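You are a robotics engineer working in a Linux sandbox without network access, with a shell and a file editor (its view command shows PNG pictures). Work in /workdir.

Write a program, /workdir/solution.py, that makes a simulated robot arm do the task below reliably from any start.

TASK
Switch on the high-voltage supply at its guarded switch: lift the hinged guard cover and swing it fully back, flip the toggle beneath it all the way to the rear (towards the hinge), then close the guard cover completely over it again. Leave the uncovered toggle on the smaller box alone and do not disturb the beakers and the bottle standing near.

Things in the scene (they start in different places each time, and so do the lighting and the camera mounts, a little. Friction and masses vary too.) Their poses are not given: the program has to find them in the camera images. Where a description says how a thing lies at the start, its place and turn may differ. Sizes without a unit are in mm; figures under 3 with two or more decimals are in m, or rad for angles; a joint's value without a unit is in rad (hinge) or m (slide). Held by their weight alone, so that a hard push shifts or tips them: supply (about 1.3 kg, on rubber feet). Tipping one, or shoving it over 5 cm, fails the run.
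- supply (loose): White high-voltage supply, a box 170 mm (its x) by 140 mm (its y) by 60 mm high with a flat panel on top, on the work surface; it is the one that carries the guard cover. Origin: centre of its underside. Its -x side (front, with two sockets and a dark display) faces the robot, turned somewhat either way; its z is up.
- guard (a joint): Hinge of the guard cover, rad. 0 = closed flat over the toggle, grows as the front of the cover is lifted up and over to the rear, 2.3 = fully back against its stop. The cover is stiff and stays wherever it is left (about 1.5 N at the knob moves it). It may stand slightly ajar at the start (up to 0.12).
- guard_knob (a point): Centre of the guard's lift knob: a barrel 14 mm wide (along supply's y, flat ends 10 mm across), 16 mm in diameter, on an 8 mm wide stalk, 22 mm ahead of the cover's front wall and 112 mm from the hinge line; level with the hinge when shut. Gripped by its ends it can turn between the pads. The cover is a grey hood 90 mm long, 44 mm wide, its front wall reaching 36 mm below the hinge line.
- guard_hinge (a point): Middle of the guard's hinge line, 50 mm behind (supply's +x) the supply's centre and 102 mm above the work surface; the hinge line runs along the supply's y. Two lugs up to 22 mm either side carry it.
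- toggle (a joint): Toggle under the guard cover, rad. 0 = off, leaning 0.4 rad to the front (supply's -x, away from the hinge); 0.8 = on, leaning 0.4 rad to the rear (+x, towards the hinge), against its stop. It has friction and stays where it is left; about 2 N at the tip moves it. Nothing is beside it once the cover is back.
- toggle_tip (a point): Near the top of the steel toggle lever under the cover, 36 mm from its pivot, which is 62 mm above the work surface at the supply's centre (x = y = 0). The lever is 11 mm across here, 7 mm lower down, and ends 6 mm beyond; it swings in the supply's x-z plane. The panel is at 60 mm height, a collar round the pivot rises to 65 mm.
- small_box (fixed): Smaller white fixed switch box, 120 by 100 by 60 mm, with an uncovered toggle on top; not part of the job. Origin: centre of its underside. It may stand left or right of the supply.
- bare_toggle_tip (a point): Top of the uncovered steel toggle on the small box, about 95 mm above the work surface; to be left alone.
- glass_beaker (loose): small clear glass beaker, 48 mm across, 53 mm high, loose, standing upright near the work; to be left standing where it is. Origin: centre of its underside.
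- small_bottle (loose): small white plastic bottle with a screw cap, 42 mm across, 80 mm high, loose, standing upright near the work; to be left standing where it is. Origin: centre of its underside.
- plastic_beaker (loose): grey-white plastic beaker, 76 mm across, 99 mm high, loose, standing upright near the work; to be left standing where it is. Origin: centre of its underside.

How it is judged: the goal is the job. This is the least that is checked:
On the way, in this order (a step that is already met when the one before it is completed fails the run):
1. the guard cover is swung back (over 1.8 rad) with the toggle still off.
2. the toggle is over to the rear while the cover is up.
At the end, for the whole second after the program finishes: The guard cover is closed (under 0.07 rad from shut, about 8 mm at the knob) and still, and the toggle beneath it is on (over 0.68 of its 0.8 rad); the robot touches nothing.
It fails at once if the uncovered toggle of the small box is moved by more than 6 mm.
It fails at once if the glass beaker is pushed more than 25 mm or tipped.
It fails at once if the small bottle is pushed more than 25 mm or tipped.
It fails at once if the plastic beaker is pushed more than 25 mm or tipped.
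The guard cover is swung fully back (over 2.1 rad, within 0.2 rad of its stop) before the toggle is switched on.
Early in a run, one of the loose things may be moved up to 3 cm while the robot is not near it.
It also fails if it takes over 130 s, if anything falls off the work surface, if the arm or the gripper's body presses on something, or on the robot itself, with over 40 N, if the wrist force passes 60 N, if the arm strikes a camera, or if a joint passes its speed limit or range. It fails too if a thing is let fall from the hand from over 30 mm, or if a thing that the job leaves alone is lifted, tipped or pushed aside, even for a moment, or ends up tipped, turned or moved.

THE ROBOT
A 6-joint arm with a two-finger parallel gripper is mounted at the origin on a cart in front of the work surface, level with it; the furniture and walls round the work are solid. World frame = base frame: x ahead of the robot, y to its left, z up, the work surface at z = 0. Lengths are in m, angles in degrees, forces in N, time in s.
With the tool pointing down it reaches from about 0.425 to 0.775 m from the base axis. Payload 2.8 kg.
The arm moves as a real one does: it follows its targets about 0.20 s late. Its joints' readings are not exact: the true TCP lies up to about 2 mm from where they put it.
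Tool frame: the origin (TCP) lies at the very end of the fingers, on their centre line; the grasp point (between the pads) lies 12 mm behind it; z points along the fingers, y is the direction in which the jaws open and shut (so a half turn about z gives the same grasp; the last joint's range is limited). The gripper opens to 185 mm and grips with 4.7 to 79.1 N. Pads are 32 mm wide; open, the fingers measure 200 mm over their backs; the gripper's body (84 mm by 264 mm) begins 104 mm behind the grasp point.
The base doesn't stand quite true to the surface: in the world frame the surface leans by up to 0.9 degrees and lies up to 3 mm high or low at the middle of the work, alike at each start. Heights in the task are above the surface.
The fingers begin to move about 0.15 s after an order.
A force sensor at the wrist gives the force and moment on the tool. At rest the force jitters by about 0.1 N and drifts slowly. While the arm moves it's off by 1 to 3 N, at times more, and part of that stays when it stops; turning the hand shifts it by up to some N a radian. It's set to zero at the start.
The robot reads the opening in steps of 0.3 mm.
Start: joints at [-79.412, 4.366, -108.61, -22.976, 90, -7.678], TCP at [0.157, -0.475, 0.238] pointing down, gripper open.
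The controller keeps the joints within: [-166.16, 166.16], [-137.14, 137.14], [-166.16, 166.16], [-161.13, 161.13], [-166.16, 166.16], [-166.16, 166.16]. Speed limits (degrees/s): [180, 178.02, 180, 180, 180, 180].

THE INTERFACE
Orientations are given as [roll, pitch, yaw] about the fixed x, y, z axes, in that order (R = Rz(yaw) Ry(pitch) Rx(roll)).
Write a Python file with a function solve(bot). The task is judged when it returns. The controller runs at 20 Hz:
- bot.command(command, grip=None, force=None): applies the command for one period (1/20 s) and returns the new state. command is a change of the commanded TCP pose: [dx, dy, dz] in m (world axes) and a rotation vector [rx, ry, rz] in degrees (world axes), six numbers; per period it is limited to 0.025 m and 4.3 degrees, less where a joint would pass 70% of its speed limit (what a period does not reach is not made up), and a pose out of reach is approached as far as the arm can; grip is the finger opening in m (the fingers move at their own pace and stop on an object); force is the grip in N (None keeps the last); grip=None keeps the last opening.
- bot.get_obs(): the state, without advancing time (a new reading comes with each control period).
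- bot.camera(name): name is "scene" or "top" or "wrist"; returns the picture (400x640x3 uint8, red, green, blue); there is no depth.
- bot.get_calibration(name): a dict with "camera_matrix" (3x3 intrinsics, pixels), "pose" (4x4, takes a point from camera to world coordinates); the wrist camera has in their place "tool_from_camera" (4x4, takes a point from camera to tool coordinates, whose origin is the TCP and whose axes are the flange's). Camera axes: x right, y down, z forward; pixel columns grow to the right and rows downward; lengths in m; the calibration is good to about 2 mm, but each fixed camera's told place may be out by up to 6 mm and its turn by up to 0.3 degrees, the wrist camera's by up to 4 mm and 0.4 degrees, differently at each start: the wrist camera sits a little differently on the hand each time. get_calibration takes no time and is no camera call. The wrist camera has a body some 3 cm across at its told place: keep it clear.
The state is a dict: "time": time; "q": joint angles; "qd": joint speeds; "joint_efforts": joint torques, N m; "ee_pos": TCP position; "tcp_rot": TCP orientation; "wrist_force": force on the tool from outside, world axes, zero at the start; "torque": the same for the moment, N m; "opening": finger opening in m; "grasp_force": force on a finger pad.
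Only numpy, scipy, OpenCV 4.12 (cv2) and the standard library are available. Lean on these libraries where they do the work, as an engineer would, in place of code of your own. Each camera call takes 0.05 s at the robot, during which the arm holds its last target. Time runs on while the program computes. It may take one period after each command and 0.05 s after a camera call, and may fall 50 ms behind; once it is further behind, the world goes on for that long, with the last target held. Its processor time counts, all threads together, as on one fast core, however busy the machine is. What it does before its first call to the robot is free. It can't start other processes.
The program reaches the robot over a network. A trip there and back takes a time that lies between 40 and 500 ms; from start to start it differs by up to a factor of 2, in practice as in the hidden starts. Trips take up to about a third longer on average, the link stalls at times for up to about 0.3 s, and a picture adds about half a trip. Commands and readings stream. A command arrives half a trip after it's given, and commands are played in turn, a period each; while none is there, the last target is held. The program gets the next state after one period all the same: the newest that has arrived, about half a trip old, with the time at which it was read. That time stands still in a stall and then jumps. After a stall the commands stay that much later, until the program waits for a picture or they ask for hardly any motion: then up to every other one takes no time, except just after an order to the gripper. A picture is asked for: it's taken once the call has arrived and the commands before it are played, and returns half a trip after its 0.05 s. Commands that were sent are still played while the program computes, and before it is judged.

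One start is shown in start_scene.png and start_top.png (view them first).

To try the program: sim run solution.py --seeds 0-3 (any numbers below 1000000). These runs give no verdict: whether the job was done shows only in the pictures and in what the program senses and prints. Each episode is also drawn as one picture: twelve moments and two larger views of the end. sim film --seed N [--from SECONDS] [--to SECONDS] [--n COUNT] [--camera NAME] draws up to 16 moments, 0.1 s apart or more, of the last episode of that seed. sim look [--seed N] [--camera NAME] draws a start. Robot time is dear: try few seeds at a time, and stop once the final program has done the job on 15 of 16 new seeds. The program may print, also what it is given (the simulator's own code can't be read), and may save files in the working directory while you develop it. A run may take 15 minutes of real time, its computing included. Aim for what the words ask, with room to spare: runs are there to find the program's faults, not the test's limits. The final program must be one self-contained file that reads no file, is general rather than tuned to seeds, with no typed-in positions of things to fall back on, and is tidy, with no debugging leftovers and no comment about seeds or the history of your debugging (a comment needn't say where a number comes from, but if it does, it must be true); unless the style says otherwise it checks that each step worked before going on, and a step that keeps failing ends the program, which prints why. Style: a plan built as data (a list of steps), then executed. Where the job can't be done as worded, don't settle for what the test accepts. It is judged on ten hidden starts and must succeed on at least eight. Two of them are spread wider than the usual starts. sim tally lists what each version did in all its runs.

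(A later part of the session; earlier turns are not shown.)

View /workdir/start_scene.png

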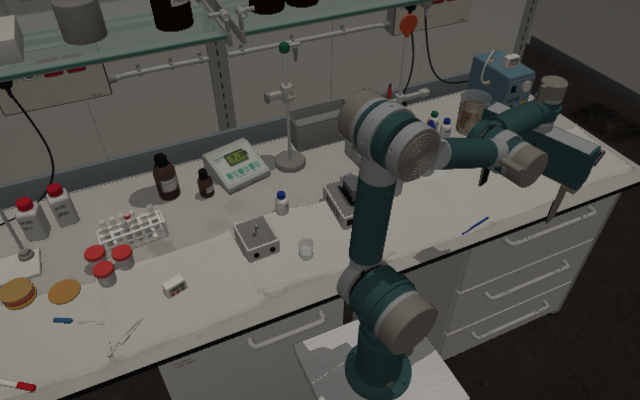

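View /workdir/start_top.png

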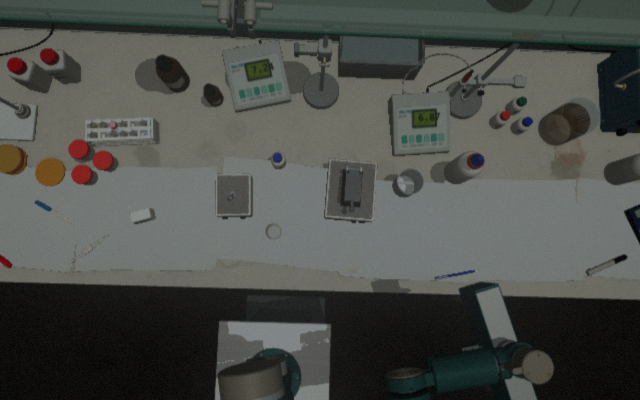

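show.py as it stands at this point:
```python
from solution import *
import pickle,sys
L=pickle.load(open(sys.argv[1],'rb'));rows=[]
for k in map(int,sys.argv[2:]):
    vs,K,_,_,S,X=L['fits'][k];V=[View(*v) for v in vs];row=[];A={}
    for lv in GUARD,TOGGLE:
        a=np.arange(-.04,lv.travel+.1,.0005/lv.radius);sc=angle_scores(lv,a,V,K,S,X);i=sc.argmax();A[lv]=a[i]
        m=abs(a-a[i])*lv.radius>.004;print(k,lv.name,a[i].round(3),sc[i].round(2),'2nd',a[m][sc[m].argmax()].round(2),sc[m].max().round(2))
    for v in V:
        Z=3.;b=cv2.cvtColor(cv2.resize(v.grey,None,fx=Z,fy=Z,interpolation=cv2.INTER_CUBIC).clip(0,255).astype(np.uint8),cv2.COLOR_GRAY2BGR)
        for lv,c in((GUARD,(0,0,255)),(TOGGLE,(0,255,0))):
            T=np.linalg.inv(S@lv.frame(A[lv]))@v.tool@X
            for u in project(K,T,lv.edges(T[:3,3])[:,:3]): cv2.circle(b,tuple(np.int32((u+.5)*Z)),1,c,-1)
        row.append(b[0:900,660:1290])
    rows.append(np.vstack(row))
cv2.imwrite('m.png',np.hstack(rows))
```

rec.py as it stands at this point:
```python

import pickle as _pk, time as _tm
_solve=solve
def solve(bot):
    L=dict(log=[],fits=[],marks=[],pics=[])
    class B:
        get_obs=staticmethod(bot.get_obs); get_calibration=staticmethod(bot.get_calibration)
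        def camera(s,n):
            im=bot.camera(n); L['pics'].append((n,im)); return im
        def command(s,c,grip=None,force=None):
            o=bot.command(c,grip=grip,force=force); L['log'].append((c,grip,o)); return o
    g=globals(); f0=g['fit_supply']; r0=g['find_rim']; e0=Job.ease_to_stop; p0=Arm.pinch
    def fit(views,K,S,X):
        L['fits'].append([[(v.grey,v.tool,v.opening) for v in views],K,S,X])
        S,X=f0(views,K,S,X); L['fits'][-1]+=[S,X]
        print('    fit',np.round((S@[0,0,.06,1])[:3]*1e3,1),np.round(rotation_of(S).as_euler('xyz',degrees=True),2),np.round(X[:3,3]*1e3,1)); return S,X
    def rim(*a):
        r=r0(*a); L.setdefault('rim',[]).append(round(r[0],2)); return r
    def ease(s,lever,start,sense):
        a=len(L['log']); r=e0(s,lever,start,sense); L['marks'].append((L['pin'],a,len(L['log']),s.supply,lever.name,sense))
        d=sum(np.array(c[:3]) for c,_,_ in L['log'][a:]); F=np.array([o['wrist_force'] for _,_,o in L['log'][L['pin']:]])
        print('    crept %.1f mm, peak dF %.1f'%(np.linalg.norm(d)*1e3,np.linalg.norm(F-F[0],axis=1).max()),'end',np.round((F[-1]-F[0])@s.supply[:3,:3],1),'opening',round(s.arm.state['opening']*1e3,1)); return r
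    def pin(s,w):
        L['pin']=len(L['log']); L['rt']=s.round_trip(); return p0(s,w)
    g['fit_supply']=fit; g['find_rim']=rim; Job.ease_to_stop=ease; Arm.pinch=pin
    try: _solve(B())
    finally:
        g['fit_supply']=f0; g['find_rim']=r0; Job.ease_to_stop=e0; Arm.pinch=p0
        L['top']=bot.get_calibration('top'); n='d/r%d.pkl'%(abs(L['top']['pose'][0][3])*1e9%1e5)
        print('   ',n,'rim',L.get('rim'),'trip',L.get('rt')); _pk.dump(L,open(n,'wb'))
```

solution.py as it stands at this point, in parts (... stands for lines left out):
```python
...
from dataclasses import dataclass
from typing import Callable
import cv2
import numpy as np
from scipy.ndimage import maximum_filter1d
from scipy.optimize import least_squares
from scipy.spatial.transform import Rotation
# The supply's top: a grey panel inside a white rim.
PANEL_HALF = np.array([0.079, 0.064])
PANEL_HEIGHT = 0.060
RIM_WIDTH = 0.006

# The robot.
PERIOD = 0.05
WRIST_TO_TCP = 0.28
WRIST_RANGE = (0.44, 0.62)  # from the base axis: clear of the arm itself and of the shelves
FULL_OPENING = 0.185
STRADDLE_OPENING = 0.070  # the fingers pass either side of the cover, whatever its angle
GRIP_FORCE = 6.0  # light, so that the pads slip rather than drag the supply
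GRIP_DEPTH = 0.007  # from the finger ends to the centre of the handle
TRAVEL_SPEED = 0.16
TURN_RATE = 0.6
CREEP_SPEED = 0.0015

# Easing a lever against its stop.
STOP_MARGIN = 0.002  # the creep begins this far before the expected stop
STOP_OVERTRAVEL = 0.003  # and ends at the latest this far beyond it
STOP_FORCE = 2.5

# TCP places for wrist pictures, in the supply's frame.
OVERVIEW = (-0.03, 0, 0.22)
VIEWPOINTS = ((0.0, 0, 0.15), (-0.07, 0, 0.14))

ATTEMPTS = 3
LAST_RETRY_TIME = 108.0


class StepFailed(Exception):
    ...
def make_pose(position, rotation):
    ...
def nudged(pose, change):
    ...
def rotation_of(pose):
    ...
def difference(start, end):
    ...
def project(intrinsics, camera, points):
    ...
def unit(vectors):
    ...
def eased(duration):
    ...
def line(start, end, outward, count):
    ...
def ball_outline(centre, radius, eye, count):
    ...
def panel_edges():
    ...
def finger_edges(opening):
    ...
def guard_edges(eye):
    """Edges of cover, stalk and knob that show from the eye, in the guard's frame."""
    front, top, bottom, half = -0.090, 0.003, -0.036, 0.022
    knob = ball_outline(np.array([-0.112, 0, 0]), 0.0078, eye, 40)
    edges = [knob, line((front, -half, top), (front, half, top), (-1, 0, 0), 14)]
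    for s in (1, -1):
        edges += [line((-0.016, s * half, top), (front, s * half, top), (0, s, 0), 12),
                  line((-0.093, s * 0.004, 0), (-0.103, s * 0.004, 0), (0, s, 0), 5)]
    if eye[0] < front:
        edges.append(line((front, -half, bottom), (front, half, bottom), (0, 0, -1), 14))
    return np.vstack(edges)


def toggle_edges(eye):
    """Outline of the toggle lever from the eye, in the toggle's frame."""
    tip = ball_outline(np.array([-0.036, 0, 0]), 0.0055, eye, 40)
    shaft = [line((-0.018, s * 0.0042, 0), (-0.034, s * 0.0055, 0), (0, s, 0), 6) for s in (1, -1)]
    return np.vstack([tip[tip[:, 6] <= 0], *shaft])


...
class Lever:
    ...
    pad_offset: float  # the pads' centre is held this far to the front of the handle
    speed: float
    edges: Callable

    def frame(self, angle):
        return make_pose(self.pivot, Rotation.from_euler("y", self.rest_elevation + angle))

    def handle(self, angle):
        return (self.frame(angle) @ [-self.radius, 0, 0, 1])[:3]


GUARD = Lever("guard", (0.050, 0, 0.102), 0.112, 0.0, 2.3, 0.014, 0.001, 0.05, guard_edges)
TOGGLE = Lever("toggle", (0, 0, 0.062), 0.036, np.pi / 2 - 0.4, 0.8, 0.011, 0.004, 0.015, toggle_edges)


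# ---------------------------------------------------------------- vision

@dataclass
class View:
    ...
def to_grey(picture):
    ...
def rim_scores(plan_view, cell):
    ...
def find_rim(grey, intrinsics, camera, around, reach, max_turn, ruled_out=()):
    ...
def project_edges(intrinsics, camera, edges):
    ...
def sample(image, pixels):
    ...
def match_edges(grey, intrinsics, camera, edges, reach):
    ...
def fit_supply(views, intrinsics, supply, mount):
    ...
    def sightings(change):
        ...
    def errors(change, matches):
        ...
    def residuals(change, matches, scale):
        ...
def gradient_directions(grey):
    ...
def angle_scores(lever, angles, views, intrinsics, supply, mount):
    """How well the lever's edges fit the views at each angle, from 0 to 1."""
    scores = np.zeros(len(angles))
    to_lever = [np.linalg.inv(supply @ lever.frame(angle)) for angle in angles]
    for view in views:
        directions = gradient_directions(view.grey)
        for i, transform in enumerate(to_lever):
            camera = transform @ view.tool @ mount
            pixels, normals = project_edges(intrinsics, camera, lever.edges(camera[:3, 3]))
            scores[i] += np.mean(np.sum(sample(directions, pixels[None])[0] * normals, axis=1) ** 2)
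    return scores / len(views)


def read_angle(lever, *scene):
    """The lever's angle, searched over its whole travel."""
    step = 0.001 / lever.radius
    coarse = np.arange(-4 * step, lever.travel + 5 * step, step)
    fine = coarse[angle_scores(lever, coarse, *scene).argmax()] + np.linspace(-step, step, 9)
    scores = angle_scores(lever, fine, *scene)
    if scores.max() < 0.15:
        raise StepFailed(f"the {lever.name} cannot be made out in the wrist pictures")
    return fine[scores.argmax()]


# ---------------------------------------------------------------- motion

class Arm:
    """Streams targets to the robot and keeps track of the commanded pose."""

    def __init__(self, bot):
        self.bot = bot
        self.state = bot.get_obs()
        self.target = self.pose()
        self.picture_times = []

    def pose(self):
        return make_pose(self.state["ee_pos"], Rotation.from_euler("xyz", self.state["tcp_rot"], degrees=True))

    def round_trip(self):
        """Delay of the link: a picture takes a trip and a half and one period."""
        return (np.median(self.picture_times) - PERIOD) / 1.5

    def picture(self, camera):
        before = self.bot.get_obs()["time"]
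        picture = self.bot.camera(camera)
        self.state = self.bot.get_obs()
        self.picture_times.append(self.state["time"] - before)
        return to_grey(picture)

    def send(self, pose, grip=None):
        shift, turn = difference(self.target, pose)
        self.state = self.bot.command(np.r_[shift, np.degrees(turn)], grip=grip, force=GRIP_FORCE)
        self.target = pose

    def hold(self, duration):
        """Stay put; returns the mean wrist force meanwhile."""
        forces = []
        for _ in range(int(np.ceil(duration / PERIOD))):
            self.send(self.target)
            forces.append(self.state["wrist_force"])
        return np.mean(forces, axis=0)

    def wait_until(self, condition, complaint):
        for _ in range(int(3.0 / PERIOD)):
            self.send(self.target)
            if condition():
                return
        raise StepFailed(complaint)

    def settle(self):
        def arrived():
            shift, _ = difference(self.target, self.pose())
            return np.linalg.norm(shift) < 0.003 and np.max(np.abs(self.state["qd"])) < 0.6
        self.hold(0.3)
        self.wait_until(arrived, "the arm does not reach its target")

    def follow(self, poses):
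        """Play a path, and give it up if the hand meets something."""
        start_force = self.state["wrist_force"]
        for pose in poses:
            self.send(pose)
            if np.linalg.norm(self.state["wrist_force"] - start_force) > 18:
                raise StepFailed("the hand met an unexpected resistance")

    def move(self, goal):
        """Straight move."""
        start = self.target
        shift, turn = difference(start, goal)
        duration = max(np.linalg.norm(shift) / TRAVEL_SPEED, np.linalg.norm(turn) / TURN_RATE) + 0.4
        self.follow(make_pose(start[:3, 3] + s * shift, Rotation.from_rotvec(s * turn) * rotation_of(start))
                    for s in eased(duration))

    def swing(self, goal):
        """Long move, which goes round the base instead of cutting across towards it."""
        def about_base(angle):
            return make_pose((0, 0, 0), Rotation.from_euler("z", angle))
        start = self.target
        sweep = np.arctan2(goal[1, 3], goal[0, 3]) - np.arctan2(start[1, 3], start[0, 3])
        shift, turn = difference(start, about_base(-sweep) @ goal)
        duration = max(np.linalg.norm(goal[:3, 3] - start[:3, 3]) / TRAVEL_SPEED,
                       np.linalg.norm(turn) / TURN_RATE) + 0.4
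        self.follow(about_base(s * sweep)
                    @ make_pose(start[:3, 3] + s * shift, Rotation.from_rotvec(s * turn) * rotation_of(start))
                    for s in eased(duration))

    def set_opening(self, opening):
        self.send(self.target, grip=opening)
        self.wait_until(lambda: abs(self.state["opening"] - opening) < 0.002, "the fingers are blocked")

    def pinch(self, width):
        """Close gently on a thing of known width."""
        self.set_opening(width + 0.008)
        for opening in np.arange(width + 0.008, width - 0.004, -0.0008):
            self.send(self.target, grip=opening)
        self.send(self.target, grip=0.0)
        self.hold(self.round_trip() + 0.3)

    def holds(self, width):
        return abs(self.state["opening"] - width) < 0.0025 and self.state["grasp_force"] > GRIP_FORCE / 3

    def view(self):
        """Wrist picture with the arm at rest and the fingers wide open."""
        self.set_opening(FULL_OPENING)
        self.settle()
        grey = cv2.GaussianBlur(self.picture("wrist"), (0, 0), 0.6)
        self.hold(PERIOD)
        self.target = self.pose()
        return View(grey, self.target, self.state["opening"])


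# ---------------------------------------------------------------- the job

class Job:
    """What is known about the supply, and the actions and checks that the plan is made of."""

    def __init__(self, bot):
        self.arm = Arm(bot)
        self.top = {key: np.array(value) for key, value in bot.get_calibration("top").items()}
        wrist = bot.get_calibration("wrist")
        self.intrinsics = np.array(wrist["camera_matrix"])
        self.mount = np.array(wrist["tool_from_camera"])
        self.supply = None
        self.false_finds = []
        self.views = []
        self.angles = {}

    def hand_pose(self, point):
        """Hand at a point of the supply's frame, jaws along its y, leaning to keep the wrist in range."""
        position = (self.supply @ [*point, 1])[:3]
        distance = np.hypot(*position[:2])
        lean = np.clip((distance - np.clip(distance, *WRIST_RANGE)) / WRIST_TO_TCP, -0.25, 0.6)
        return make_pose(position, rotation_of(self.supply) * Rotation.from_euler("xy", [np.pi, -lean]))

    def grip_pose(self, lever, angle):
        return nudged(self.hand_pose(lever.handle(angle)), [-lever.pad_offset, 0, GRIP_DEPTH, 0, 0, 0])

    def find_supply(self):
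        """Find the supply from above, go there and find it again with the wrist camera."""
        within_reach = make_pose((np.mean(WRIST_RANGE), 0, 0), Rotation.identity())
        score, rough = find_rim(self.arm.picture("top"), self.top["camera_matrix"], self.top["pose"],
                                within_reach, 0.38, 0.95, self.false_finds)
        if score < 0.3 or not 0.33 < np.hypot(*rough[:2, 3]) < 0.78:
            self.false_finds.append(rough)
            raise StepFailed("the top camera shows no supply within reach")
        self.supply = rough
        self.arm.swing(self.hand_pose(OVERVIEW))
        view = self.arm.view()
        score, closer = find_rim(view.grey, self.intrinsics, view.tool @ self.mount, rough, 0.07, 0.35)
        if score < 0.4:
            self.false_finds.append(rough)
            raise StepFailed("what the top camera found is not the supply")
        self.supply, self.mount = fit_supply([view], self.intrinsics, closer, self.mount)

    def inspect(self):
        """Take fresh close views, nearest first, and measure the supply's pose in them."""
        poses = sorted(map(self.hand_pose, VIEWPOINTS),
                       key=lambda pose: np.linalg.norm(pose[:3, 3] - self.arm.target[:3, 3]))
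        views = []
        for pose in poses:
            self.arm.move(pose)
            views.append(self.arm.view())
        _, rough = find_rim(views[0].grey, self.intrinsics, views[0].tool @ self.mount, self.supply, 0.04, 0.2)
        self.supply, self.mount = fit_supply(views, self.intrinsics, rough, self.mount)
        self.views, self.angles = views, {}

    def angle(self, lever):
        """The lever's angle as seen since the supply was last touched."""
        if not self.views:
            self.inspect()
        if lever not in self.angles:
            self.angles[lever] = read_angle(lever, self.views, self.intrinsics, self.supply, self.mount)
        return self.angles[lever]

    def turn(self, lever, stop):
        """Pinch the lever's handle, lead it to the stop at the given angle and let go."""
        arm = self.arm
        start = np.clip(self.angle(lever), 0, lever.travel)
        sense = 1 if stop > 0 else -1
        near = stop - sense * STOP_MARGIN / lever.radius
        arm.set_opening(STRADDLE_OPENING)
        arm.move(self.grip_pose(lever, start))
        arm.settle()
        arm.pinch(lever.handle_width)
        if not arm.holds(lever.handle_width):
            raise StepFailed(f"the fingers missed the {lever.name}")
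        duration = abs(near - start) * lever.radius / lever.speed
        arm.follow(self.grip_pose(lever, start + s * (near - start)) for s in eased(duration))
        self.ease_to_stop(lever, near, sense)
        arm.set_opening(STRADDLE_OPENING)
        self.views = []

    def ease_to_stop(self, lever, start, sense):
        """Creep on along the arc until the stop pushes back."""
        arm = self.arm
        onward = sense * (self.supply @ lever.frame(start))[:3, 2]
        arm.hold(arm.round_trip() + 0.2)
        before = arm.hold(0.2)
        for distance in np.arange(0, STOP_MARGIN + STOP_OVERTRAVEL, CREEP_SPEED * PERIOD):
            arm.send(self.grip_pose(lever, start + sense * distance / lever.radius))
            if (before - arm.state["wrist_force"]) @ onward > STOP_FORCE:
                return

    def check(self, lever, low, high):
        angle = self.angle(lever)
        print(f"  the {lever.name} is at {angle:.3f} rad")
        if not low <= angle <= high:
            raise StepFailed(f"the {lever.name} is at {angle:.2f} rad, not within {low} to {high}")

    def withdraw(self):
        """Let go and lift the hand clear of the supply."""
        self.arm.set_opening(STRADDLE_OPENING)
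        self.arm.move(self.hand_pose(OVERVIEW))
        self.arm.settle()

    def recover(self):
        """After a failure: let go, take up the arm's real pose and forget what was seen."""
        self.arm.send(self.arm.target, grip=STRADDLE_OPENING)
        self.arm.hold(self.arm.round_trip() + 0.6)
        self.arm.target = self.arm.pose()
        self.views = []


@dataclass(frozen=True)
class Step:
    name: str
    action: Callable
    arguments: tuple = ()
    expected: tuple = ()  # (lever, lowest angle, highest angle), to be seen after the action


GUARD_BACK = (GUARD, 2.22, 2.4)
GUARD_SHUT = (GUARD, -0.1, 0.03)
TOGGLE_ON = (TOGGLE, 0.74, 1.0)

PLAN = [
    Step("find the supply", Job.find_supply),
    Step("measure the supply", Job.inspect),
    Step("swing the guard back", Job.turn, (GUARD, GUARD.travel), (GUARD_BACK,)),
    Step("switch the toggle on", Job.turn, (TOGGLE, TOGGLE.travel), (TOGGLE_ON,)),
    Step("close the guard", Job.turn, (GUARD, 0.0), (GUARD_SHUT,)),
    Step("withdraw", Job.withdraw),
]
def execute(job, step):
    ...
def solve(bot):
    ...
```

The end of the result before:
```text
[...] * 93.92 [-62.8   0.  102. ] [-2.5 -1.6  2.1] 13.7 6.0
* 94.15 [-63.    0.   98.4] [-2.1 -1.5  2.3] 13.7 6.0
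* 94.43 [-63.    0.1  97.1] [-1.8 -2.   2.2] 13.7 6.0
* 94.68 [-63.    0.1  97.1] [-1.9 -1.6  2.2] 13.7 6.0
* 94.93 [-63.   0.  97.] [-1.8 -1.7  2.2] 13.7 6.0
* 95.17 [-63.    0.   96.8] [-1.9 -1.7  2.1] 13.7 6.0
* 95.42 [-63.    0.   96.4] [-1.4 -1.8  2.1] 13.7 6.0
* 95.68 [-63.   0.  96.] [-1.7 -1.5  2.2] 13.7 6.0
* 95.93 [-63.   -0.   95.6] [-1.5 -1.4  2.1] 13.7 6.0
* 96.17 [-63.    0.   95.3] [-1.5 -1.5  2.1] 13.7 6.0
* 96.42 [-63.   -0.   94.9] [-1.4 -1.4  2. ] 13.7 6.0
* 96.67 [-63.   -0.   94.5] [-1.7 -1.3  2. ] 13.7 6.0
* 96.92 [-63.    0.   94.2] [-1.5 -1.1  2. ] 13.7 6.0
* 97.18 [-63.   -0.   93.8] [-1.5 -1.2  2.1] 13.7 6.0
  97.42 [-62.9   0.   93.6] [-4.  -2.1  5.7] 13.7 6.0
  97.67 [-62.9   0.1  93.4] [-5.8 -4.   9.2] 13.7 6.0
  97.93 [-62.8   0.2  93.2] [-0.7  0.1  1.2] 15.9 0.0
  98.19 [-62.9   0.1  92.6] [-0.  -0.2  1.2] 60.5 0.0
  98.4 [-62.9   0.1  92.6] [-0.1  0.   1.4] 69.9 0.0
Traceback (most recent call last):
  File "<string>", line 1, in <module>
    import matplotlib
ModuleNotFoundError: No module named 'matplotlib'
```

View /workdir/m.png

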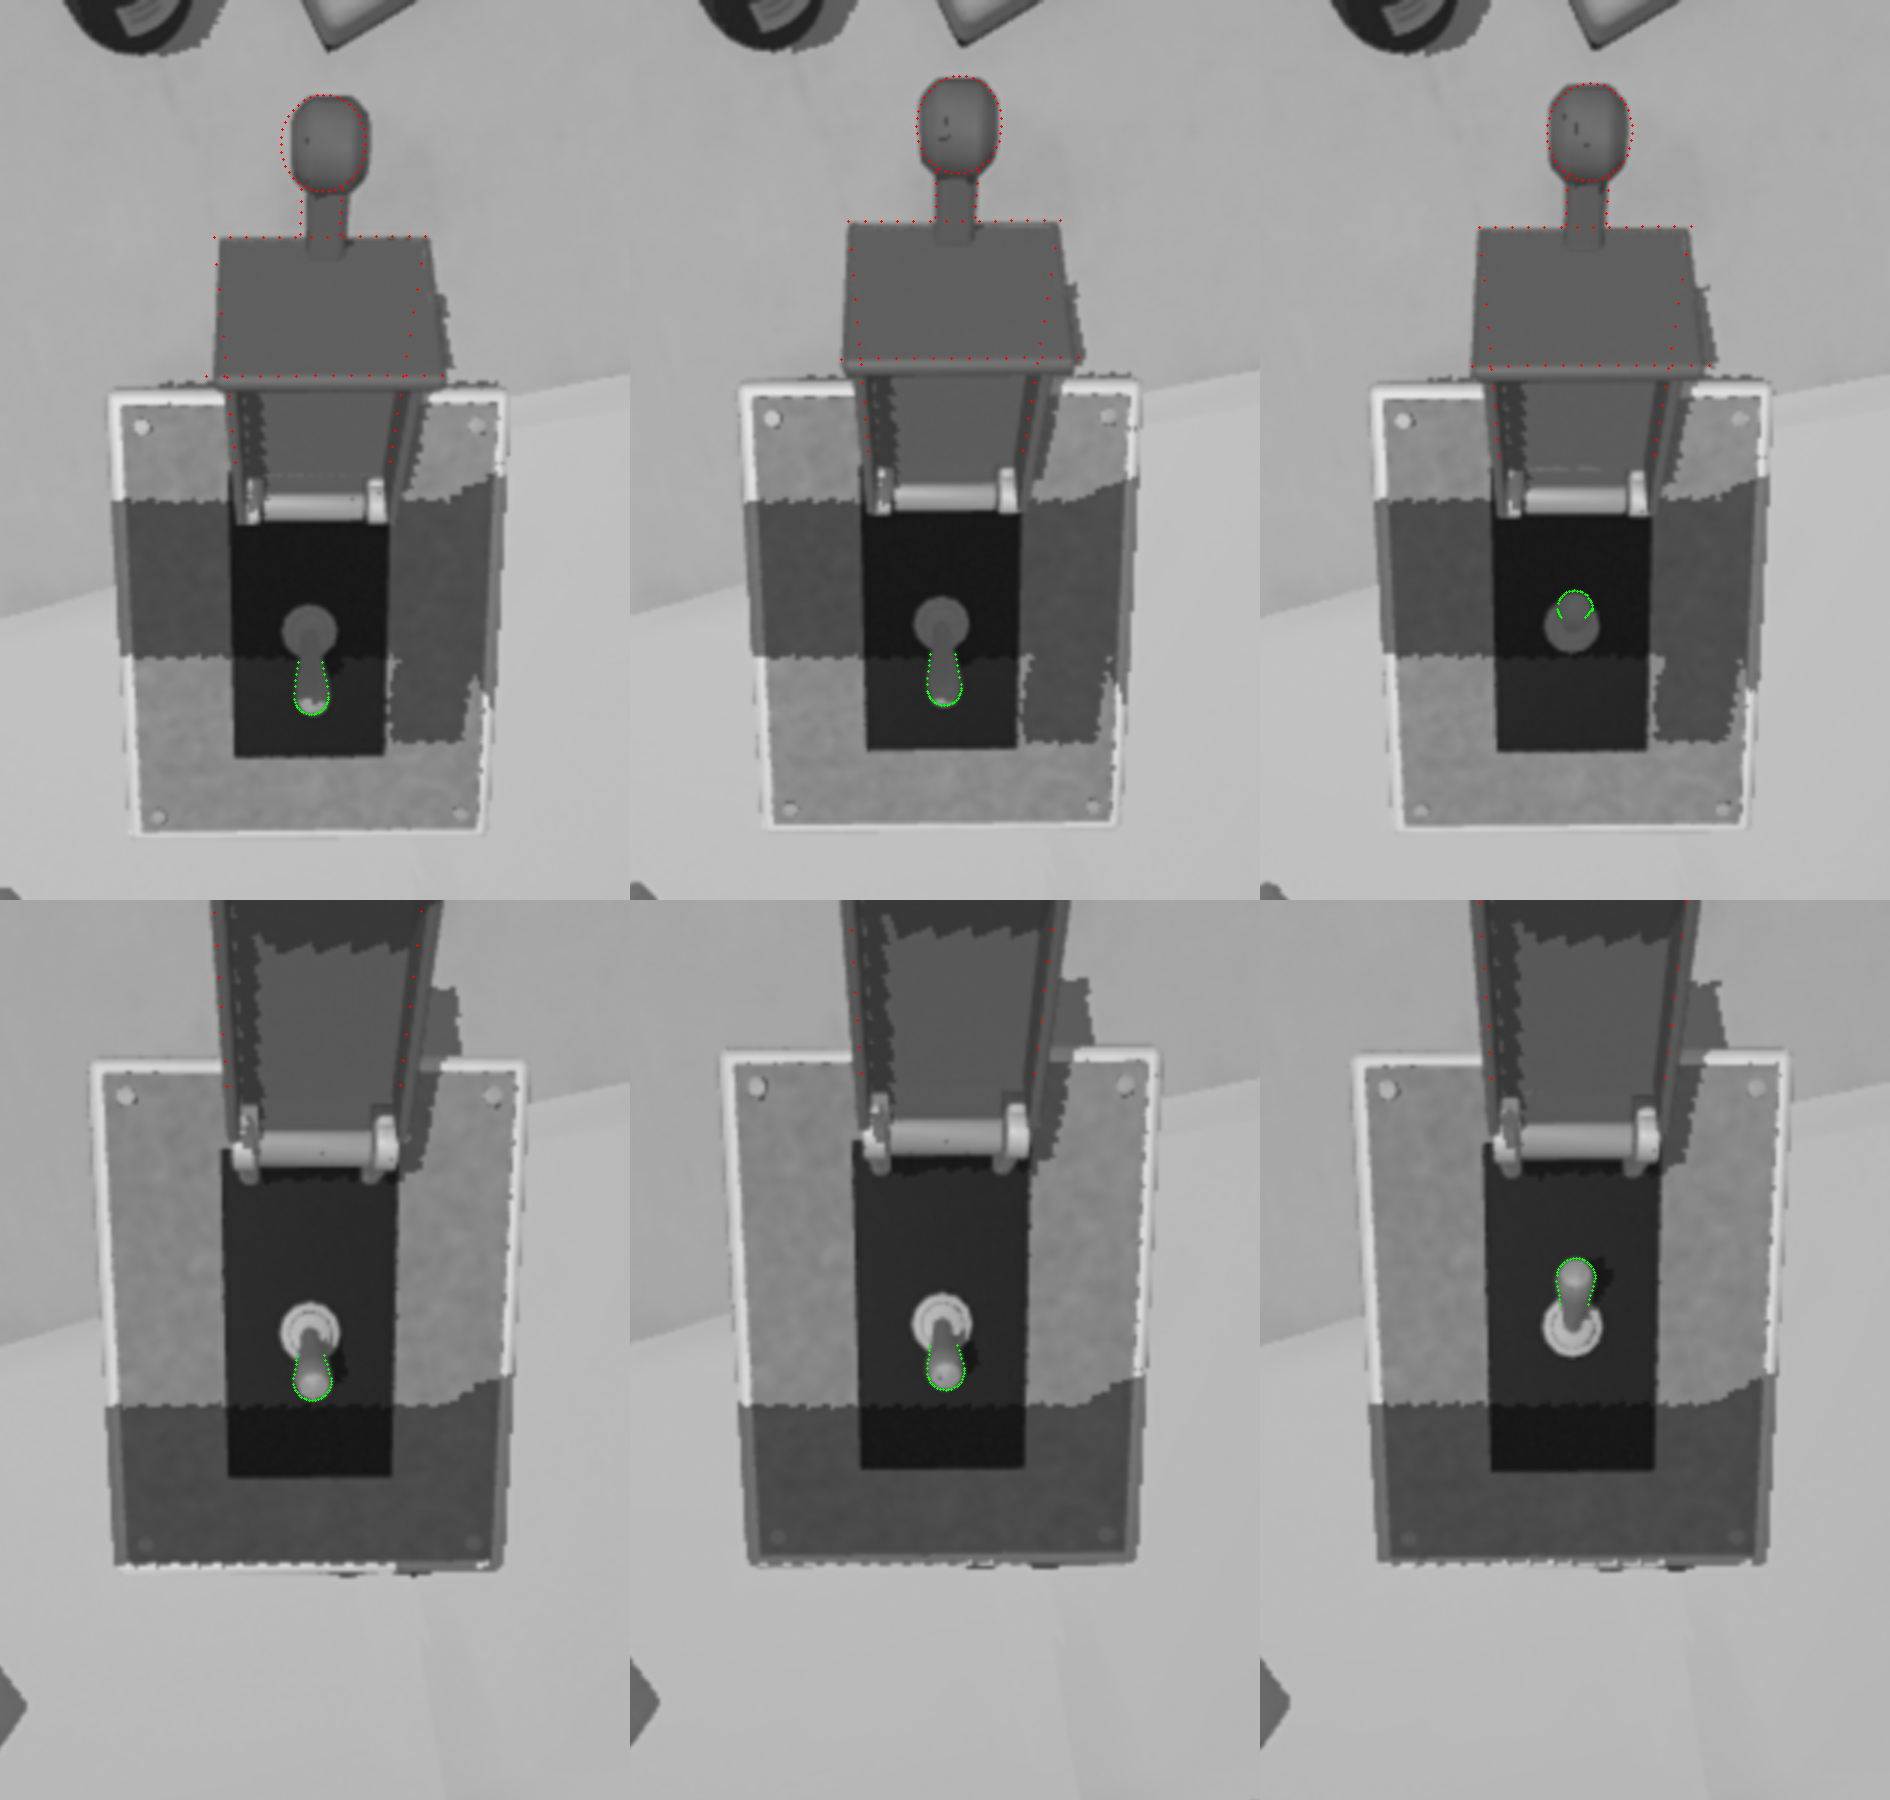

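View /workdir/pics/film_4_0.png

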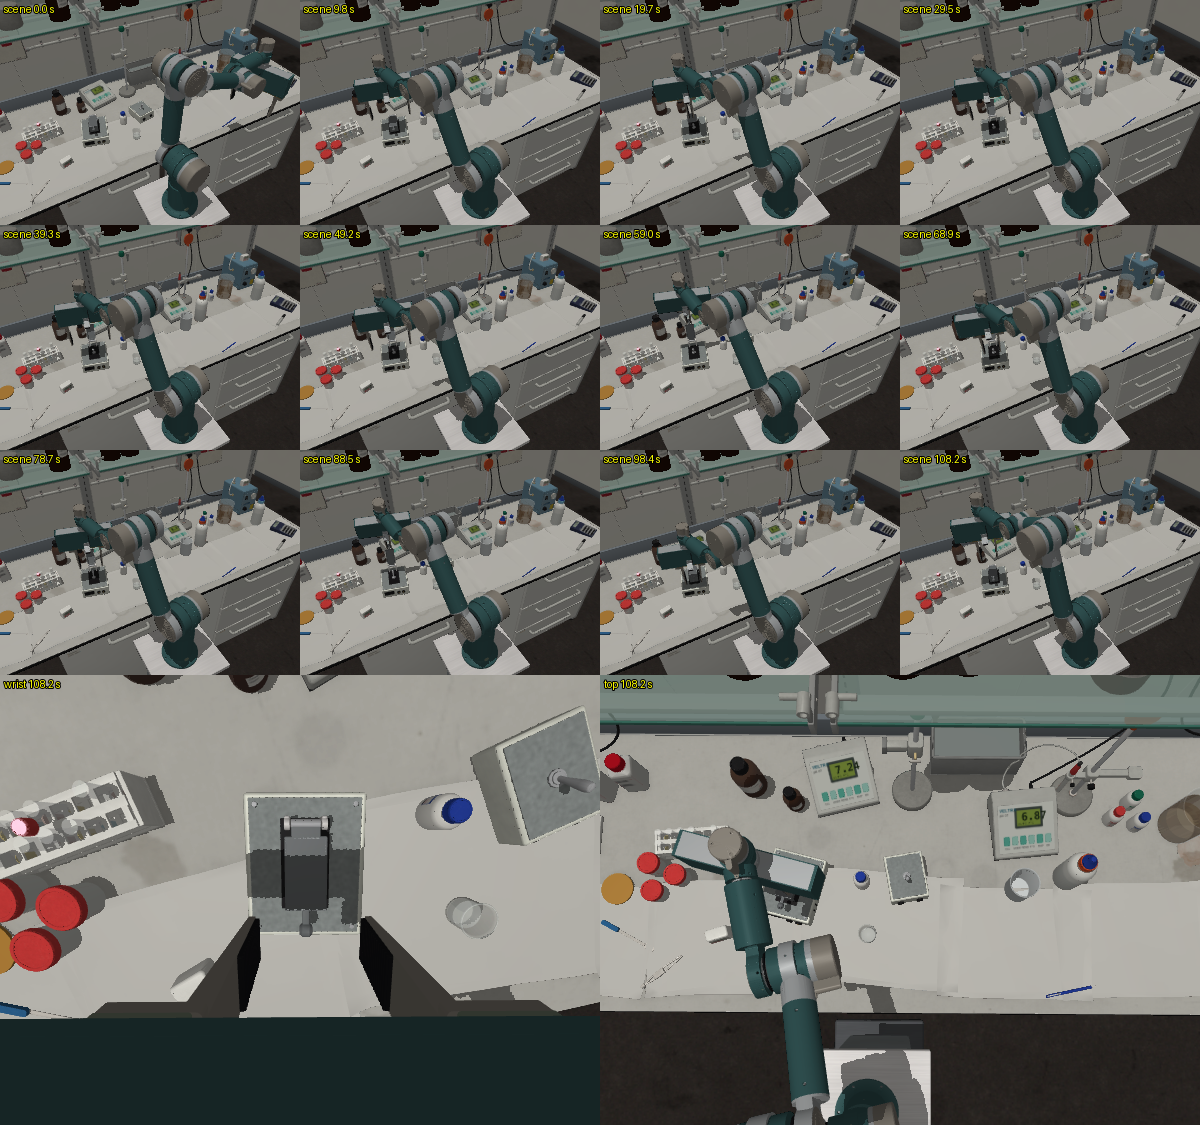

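```bash
cd /workdir; python3 - <<'E'
s=open('solution.py').read()
def rep(a,b):
    global s
    assert s.count(a)==1,a
    s=s.replace(a,b)
def between(a,b,new):
    global s
    i=s.index(a);j=s.index(b,i);s=s[:i]+new+s[j:]
between('    knob = ball_outline','def toggle_edges','''    knob = ball_outline(np.array([-0.112, 0, 0]), 0.008, eye, 40)
    knob[:, 1] = np.clip(knob[:, 1], -0.007, 0.007)
    edges = [knob, line((front, -half, top), (front, half, top), (-1, 0, 0), 14)]
    sees_top, sees_front = eye[2] > top, eye[0] < front
    if sees_front:
        edges.append(line((front, -half, bottom), (front, half, bottom), (0, 0, -1), 8))
    for s in (1, -1):
        edges.append(line((-0.093, s * 0.004, 0), (-0.103, s * 0.004, 0), (0, s, 0), 5))
        if sees_top:
            edges.append(line((-0.016, s * half, top), (front, s * half, top), (0, s, 0), 8))
        if sees_front:
            edges.append(line((front, s * half, top), (front, s * half, bottom), (0, s, 0), 6))
    return np.vstack(edges)


''')
between('    scores = np.zeros(len(angles))','def read_angle','''    hits, counts = np.zeros((2, len(angles)))
    to_lever = [np.linalg.inv(supply @ lever.frame(angle)) for angle in angles]
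    for view in views:
        directions = gradient_directions(view.grey)
        for i, transform in enumerate(to_lever):
            camera = transform @ view.tool @ mount
            pixels, normals = project_edges(intrinsics, camera, lever.edges(camera[:3, 3]))
            in_picture = np.all((pixels > 0) & (pixels < view.grey.shape[::-1]), axis=1)
            fit = np.sum(sample(directions, pixels[None])[0] * normals, axis=1) ** 2
            hits[i] += fit[in_picture].sum()
            counts[i] += in_picture.sum()
    return hits / np.maximum(counts, 60)


''')
rep('''WRIST_TO_TCP = 0.28
WRIST_RANGE = (0.44, 0.62)  # from the base axis: clear of the arm itself and of the shelves
''','''EASY_REACH = 0.52  # distance from the base axis at which the hand is held upright
''')
rep('GRIP_FORCE = 6.0','GRIP_FORCE = 5.0')
rep('CREEP_SPEED = 0.0015\n','''
# Giving way to forces across a lever's arc.
YIELD_RATE = 0.00015  # m/s for each N
YIELD_LIMIT = 0.002
''')
rep('STOP_MARGIN = 0.002','CREEP_SPEED = 0.0015\nSTOP_MARGIN = 0.002')
rep('STOP_OVERTRAVEL = 0.003','STOP_OVERTRAVEL = 0.004')
rep('0.001, 0.05, guard_edges','0.001, 0.035, guard_edges')
rep('np.mean(WRIST_RANGE)','EASY_REACH')
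between('        """Hand at a point of','        return make_pose(position, rotation_of','''        """Hand at a point of the supply's frame, with the jaws along its y.

        Far out the hand leans so that the wrist stays back from shelves and stands;
        close in it leans the other way, so that the arm does not fold onto itself.
        """
        position = (self.supply @ [*point, 1])[:3]
        stretch = np.hypot(*position[:2]) - EASY_REACH
        lean = np.clip(8.3 * stretch * abs(stretch), -0.25, 0.65)
''')
rep('''    def grip_pose(self, lever, angle):
        return nudged(self.hand_pose(lever.handle(angle)),''','''    def grip_pose(self, lever, angle, offset=(0, 0)):
        return nudged(self.hand_pose(lever.handle(angle, offset)),''')
rep('''    def handle(self, angle):
        return (self.frame(angle) @ [-self.radius, 0, 0, 1])[:3]''','''    def handle(self, angle, offset):
        """The handle's centre, moved by an offset towards the pivot and sideways."""
        return (self.frame(angle) @ [offset[0] - self.radius, offset[1], 0, 1])[:3]''')
rep('VIEWPOINTS = ((0.0, 0, 0.15), (-0.07, 0, 0.14))','''SURVEY_POINTS = (OVERVIEW, (0.0, 0.045, 0.14), (0.0, -0.045, 0.14), (-0.08, 0, 0.14))
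CHECK_POINTS = ((0.0, 0, 0.15), (-0.07, 0, 0.14))  # on the centre line, astride the cover''')
rep('def inspect(self):','def inspect(self, viewpoints=CHECK_POINTS):')
rep('self.hand_pose, VIEWPOINTS','self.hand_pose, viewpoints')
rep('Job.inspect)','Job.inspect, (SURVEY_POINTS,))')
between('        arm.pinch(lever.handle_width)','    def check(','''        unloaded = arm.hold(0.15)
        arm.pinch(lever.handle_width)
        if not arm.holds(lever.handle_width):
            raise StepFailed(f"the fingers missed the {lever.name}")
        offset = self.lead(lever, start, near, unloaded)
        self.ease_to_stop(lever, near, sense, offset)
        arm.set_opening(STRADDLE_OPENING)
        self.views = []

    def lead(self, lever, start, end, unloaded):
        """Lead the handle along its arc, giving way to forces across it; returns the offset so gained."""
        offset = np.zeros(2)
        for angle in start + (end - start) * eased(abs(end - start) * lever.radius / lever.speed):
            force = self.arm.load_since(unloaded) @ (self.supply @ lever.frame(angle))[:3, :2]
            offset = np.clip(offset + YIELD_RATE * PERIOD * force, -YIELD_LIMIT, YIELD_LIMIT)
            self.arm.send(self.grip_pose(lever, angle, offset))
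        return offset

    def ease_to_stop(self, lever, start, sense, offset):
        """Creep on along the arc until the stop pushes back."""
        arm = self.arm
        onward = sense * (self.supply @ lever.frame(start))[:3, 2]
        arm.hold(arm.round_trip() + 0.2)
        before = arm.hold(0.2)
        for distance in np.arange(0, STOP_MARGIN + STOP_OVERTRAVEL, CREEP_SPEED * PERIOD):
            arm.send(self.grip_pose(lever, start + sense * distance / lever.radius, offset))
            if -arm.load_since(before) @ onward > STOP_FORCE:
                return

''')
between('    def follow(self','    def move(self','''    def load_since(self, reference):
        """Change of the wrist force; one that no part of the job needs fails the step."""
        load = self.state["wrist_force"] - reference
        if np.linalg.norm(load) > MAX_LOAD:
            raise StepFailed("the hand met an unexpected resistance")
        return load

    def follow(self, poses):
        """Play a path, and give it up if the hand meets something."""
        start_force = self.state["wrist_force"]
        for pose in poses:
            self.send(pose)
            self.load_since(start_force)

''')
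rep('TURN_RATE = 0.6\n','TURN_RATE = 0.6\nMAX_LOAD = 20.0\n')
open('solution.py','w').write(s)
r=open('rec.py').read()
r=r.replace('start,sense)','start,sense,off)').replace("'opening',round","'off',np.round(off*1e3,1),'opening',round")
open('rec.py','w').write(r)
E
python3 show.py d/r4714.pkl 1 2 5 7; cat solution.py rec.py > dev.py; sim run dev.py --seeds 23;  sim run dev.py --seeds 33
```

View /workdir/m.png

```text
1 guard 0.018 0.5 2nd 0.06 0.36
1 toggle 0.016 0.11 2nd 0.5 0.02
2 guard 2.308 0.32 2nd -0.01 0.17
2 toggle 0.029 0.72 2nd 0.15 0.42
5 guard 2.304 0.55 2nd 2.27 0.31
5 toggle 0.029 0.74 2nd 0.15 0.37
7 guard 0.009 0.56 2nd -0.03 0.38
7 toggle 0.043 0.11 2nd 0.65 0.03
seed 23: ran (128.94 s, 3.24 s of it while the program computed)
  peaks (forces smoothed over 0.04 s; joint_speed as a share of its limit): {'wrist_N': 12.58, 'joint_speed': 0.16}
  printed:
    0.0 s: find the supply
        fit [626.5 116.   60.5] [  0.02  -0.02 -16.99] [  75.    -6.4 -205.4]
    7.5 s: measure the supply
        fit [626.8 115.7  60.7] [  0.26   0.32 -17.  ] [  74.9   -6.4 -205.4]
    16.3 s: swing the guard back
        crept 4.0 mm, peak dF 9.3 end [0.8 2.  7.1] off [-2.  -0.7] opening 13.7
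      failed: only 52% of the panel's or the fingers' edges fit a wrist picture
    40.6 s: swing the guard back
        fit [625.4 115.9  60.9] [  0.46   0.33 -16.8 ] [  75.    -6.2 -205.3]
        crept 4.0 mm, peak dF 7.7 end [3.4 1.  5.9] off [ 0. -0.] opening 13.7
        fit [626.  116.   60.7] [  0.43   0.38 -16.68] [  75.2   -6.2 -205.3]
      the guard is at 2.299 rad
    62.1 s: switch the toggle on
        crept 2.5 mm, peak dF 5.2 end [-5.  -1.1 -0.8] off [-0.  -0.3] opening 10.6
      failed: only 53% of the panel's or the fingers' edges fit a wrist picture
    79.5 s: switch the toggle on
        fit [626.1 115.7  61. ] [  0.58   0.37 -16.77] [  75.3   -6.  -205.2]
        crept 3.4 mm, peak dF 5.7 end [-0.4  3.8  1.7] off [0.  0.1] opening 10.6
        fit [626.2 115.7  60.9] [  0.6    0.34 -16.75] [  75.2   -5.9 -205.2]
      the toggle is at 0.799 rad
    99.7 s: close the guard
        crept 5.0 mm, peak dF 6.6 end [ 1.6 -4.4  3.9] off [-0.3  0.7] opening 13.7
        fit [626.6 115.3  60.7] [  0.49   0.42 -17.12] [  75.2   -5.7 -205.3]
      the guard is at 0.009 rad
    124.0 s: withdraw
    Done: the supply is on and its guard is closed.
        d/r37356.pkl rim [0.79, 0.52, 0.5, 0.39, 0.43, 0.38, 0.39, 0.45, 0.37, 0.61] trip 0.39440000000000025
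seed 23 drawn, picture: /workdir/pics/film_5_23.png
1 run
seed 33: ran (88.35 s, 2.88 s of it while the program computed)
  peaks (forces smoothed over 0.04 s; joint_speed as a share of its limit): {'wrist_N': 7.36, 'joint_speed': 0.16}
  printed:
    0.0 s: find the supply
        fit [ 428.  -234.5   58.5] [  0.06  -0.06 -20.39] [  70.6   -5.8 -209. ]
    5.0 s: measure the supply
        fit [ 426.9 -234.6   57.6] [  0.1    0.11 -20.47] [  70.9   -6.4 -208.8]
    14.6 s: swing the guard back
        crept 4.7 mm, peak dF 6.9 end [-3.2  3.7  2. ] off [-0.7 -1.8] opening 13.7
      failed: only 43% of the panel's or the fingers' edges fit a wrist picture
    40.4 s: swing the guard back
        fit [ 425.7 -233.5   57.8] [  0.19   0.19 -21.05] [  71.1   -6.1 -208.8]
        crept 3.5 mm, peak dF 7.2 end [-2.7 -2.1  1.3] off [-0.  -0.2] opening 13.7
      failed: only 45% of the panel's or the fingers' edges fit a wrist picture
    63.6 s: swing the guard back
        fit [ 425.8 -233.3   57.8] [  0.23   0.29 -20.87] [  71.1   -6.1 -208.7]
        crept 3.2 mm, peak dF 6.5 end [-0.6 -2.5  3.9] off [-0.  -0.2] opening 13.7
      failed: only 43% of the panel's or the fingers' edges fit a wrist picture
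    Stopped: could not swing the guard back.
        d/r78346.pkl rim [0.74, 0.68, 0.68, 0.38, 0.51, 0.34, 0.53, 0.35] trip 0.42776666666666846
seed 33 drawn, picture: /workdir/pics/film_6_33.png
1 run
```

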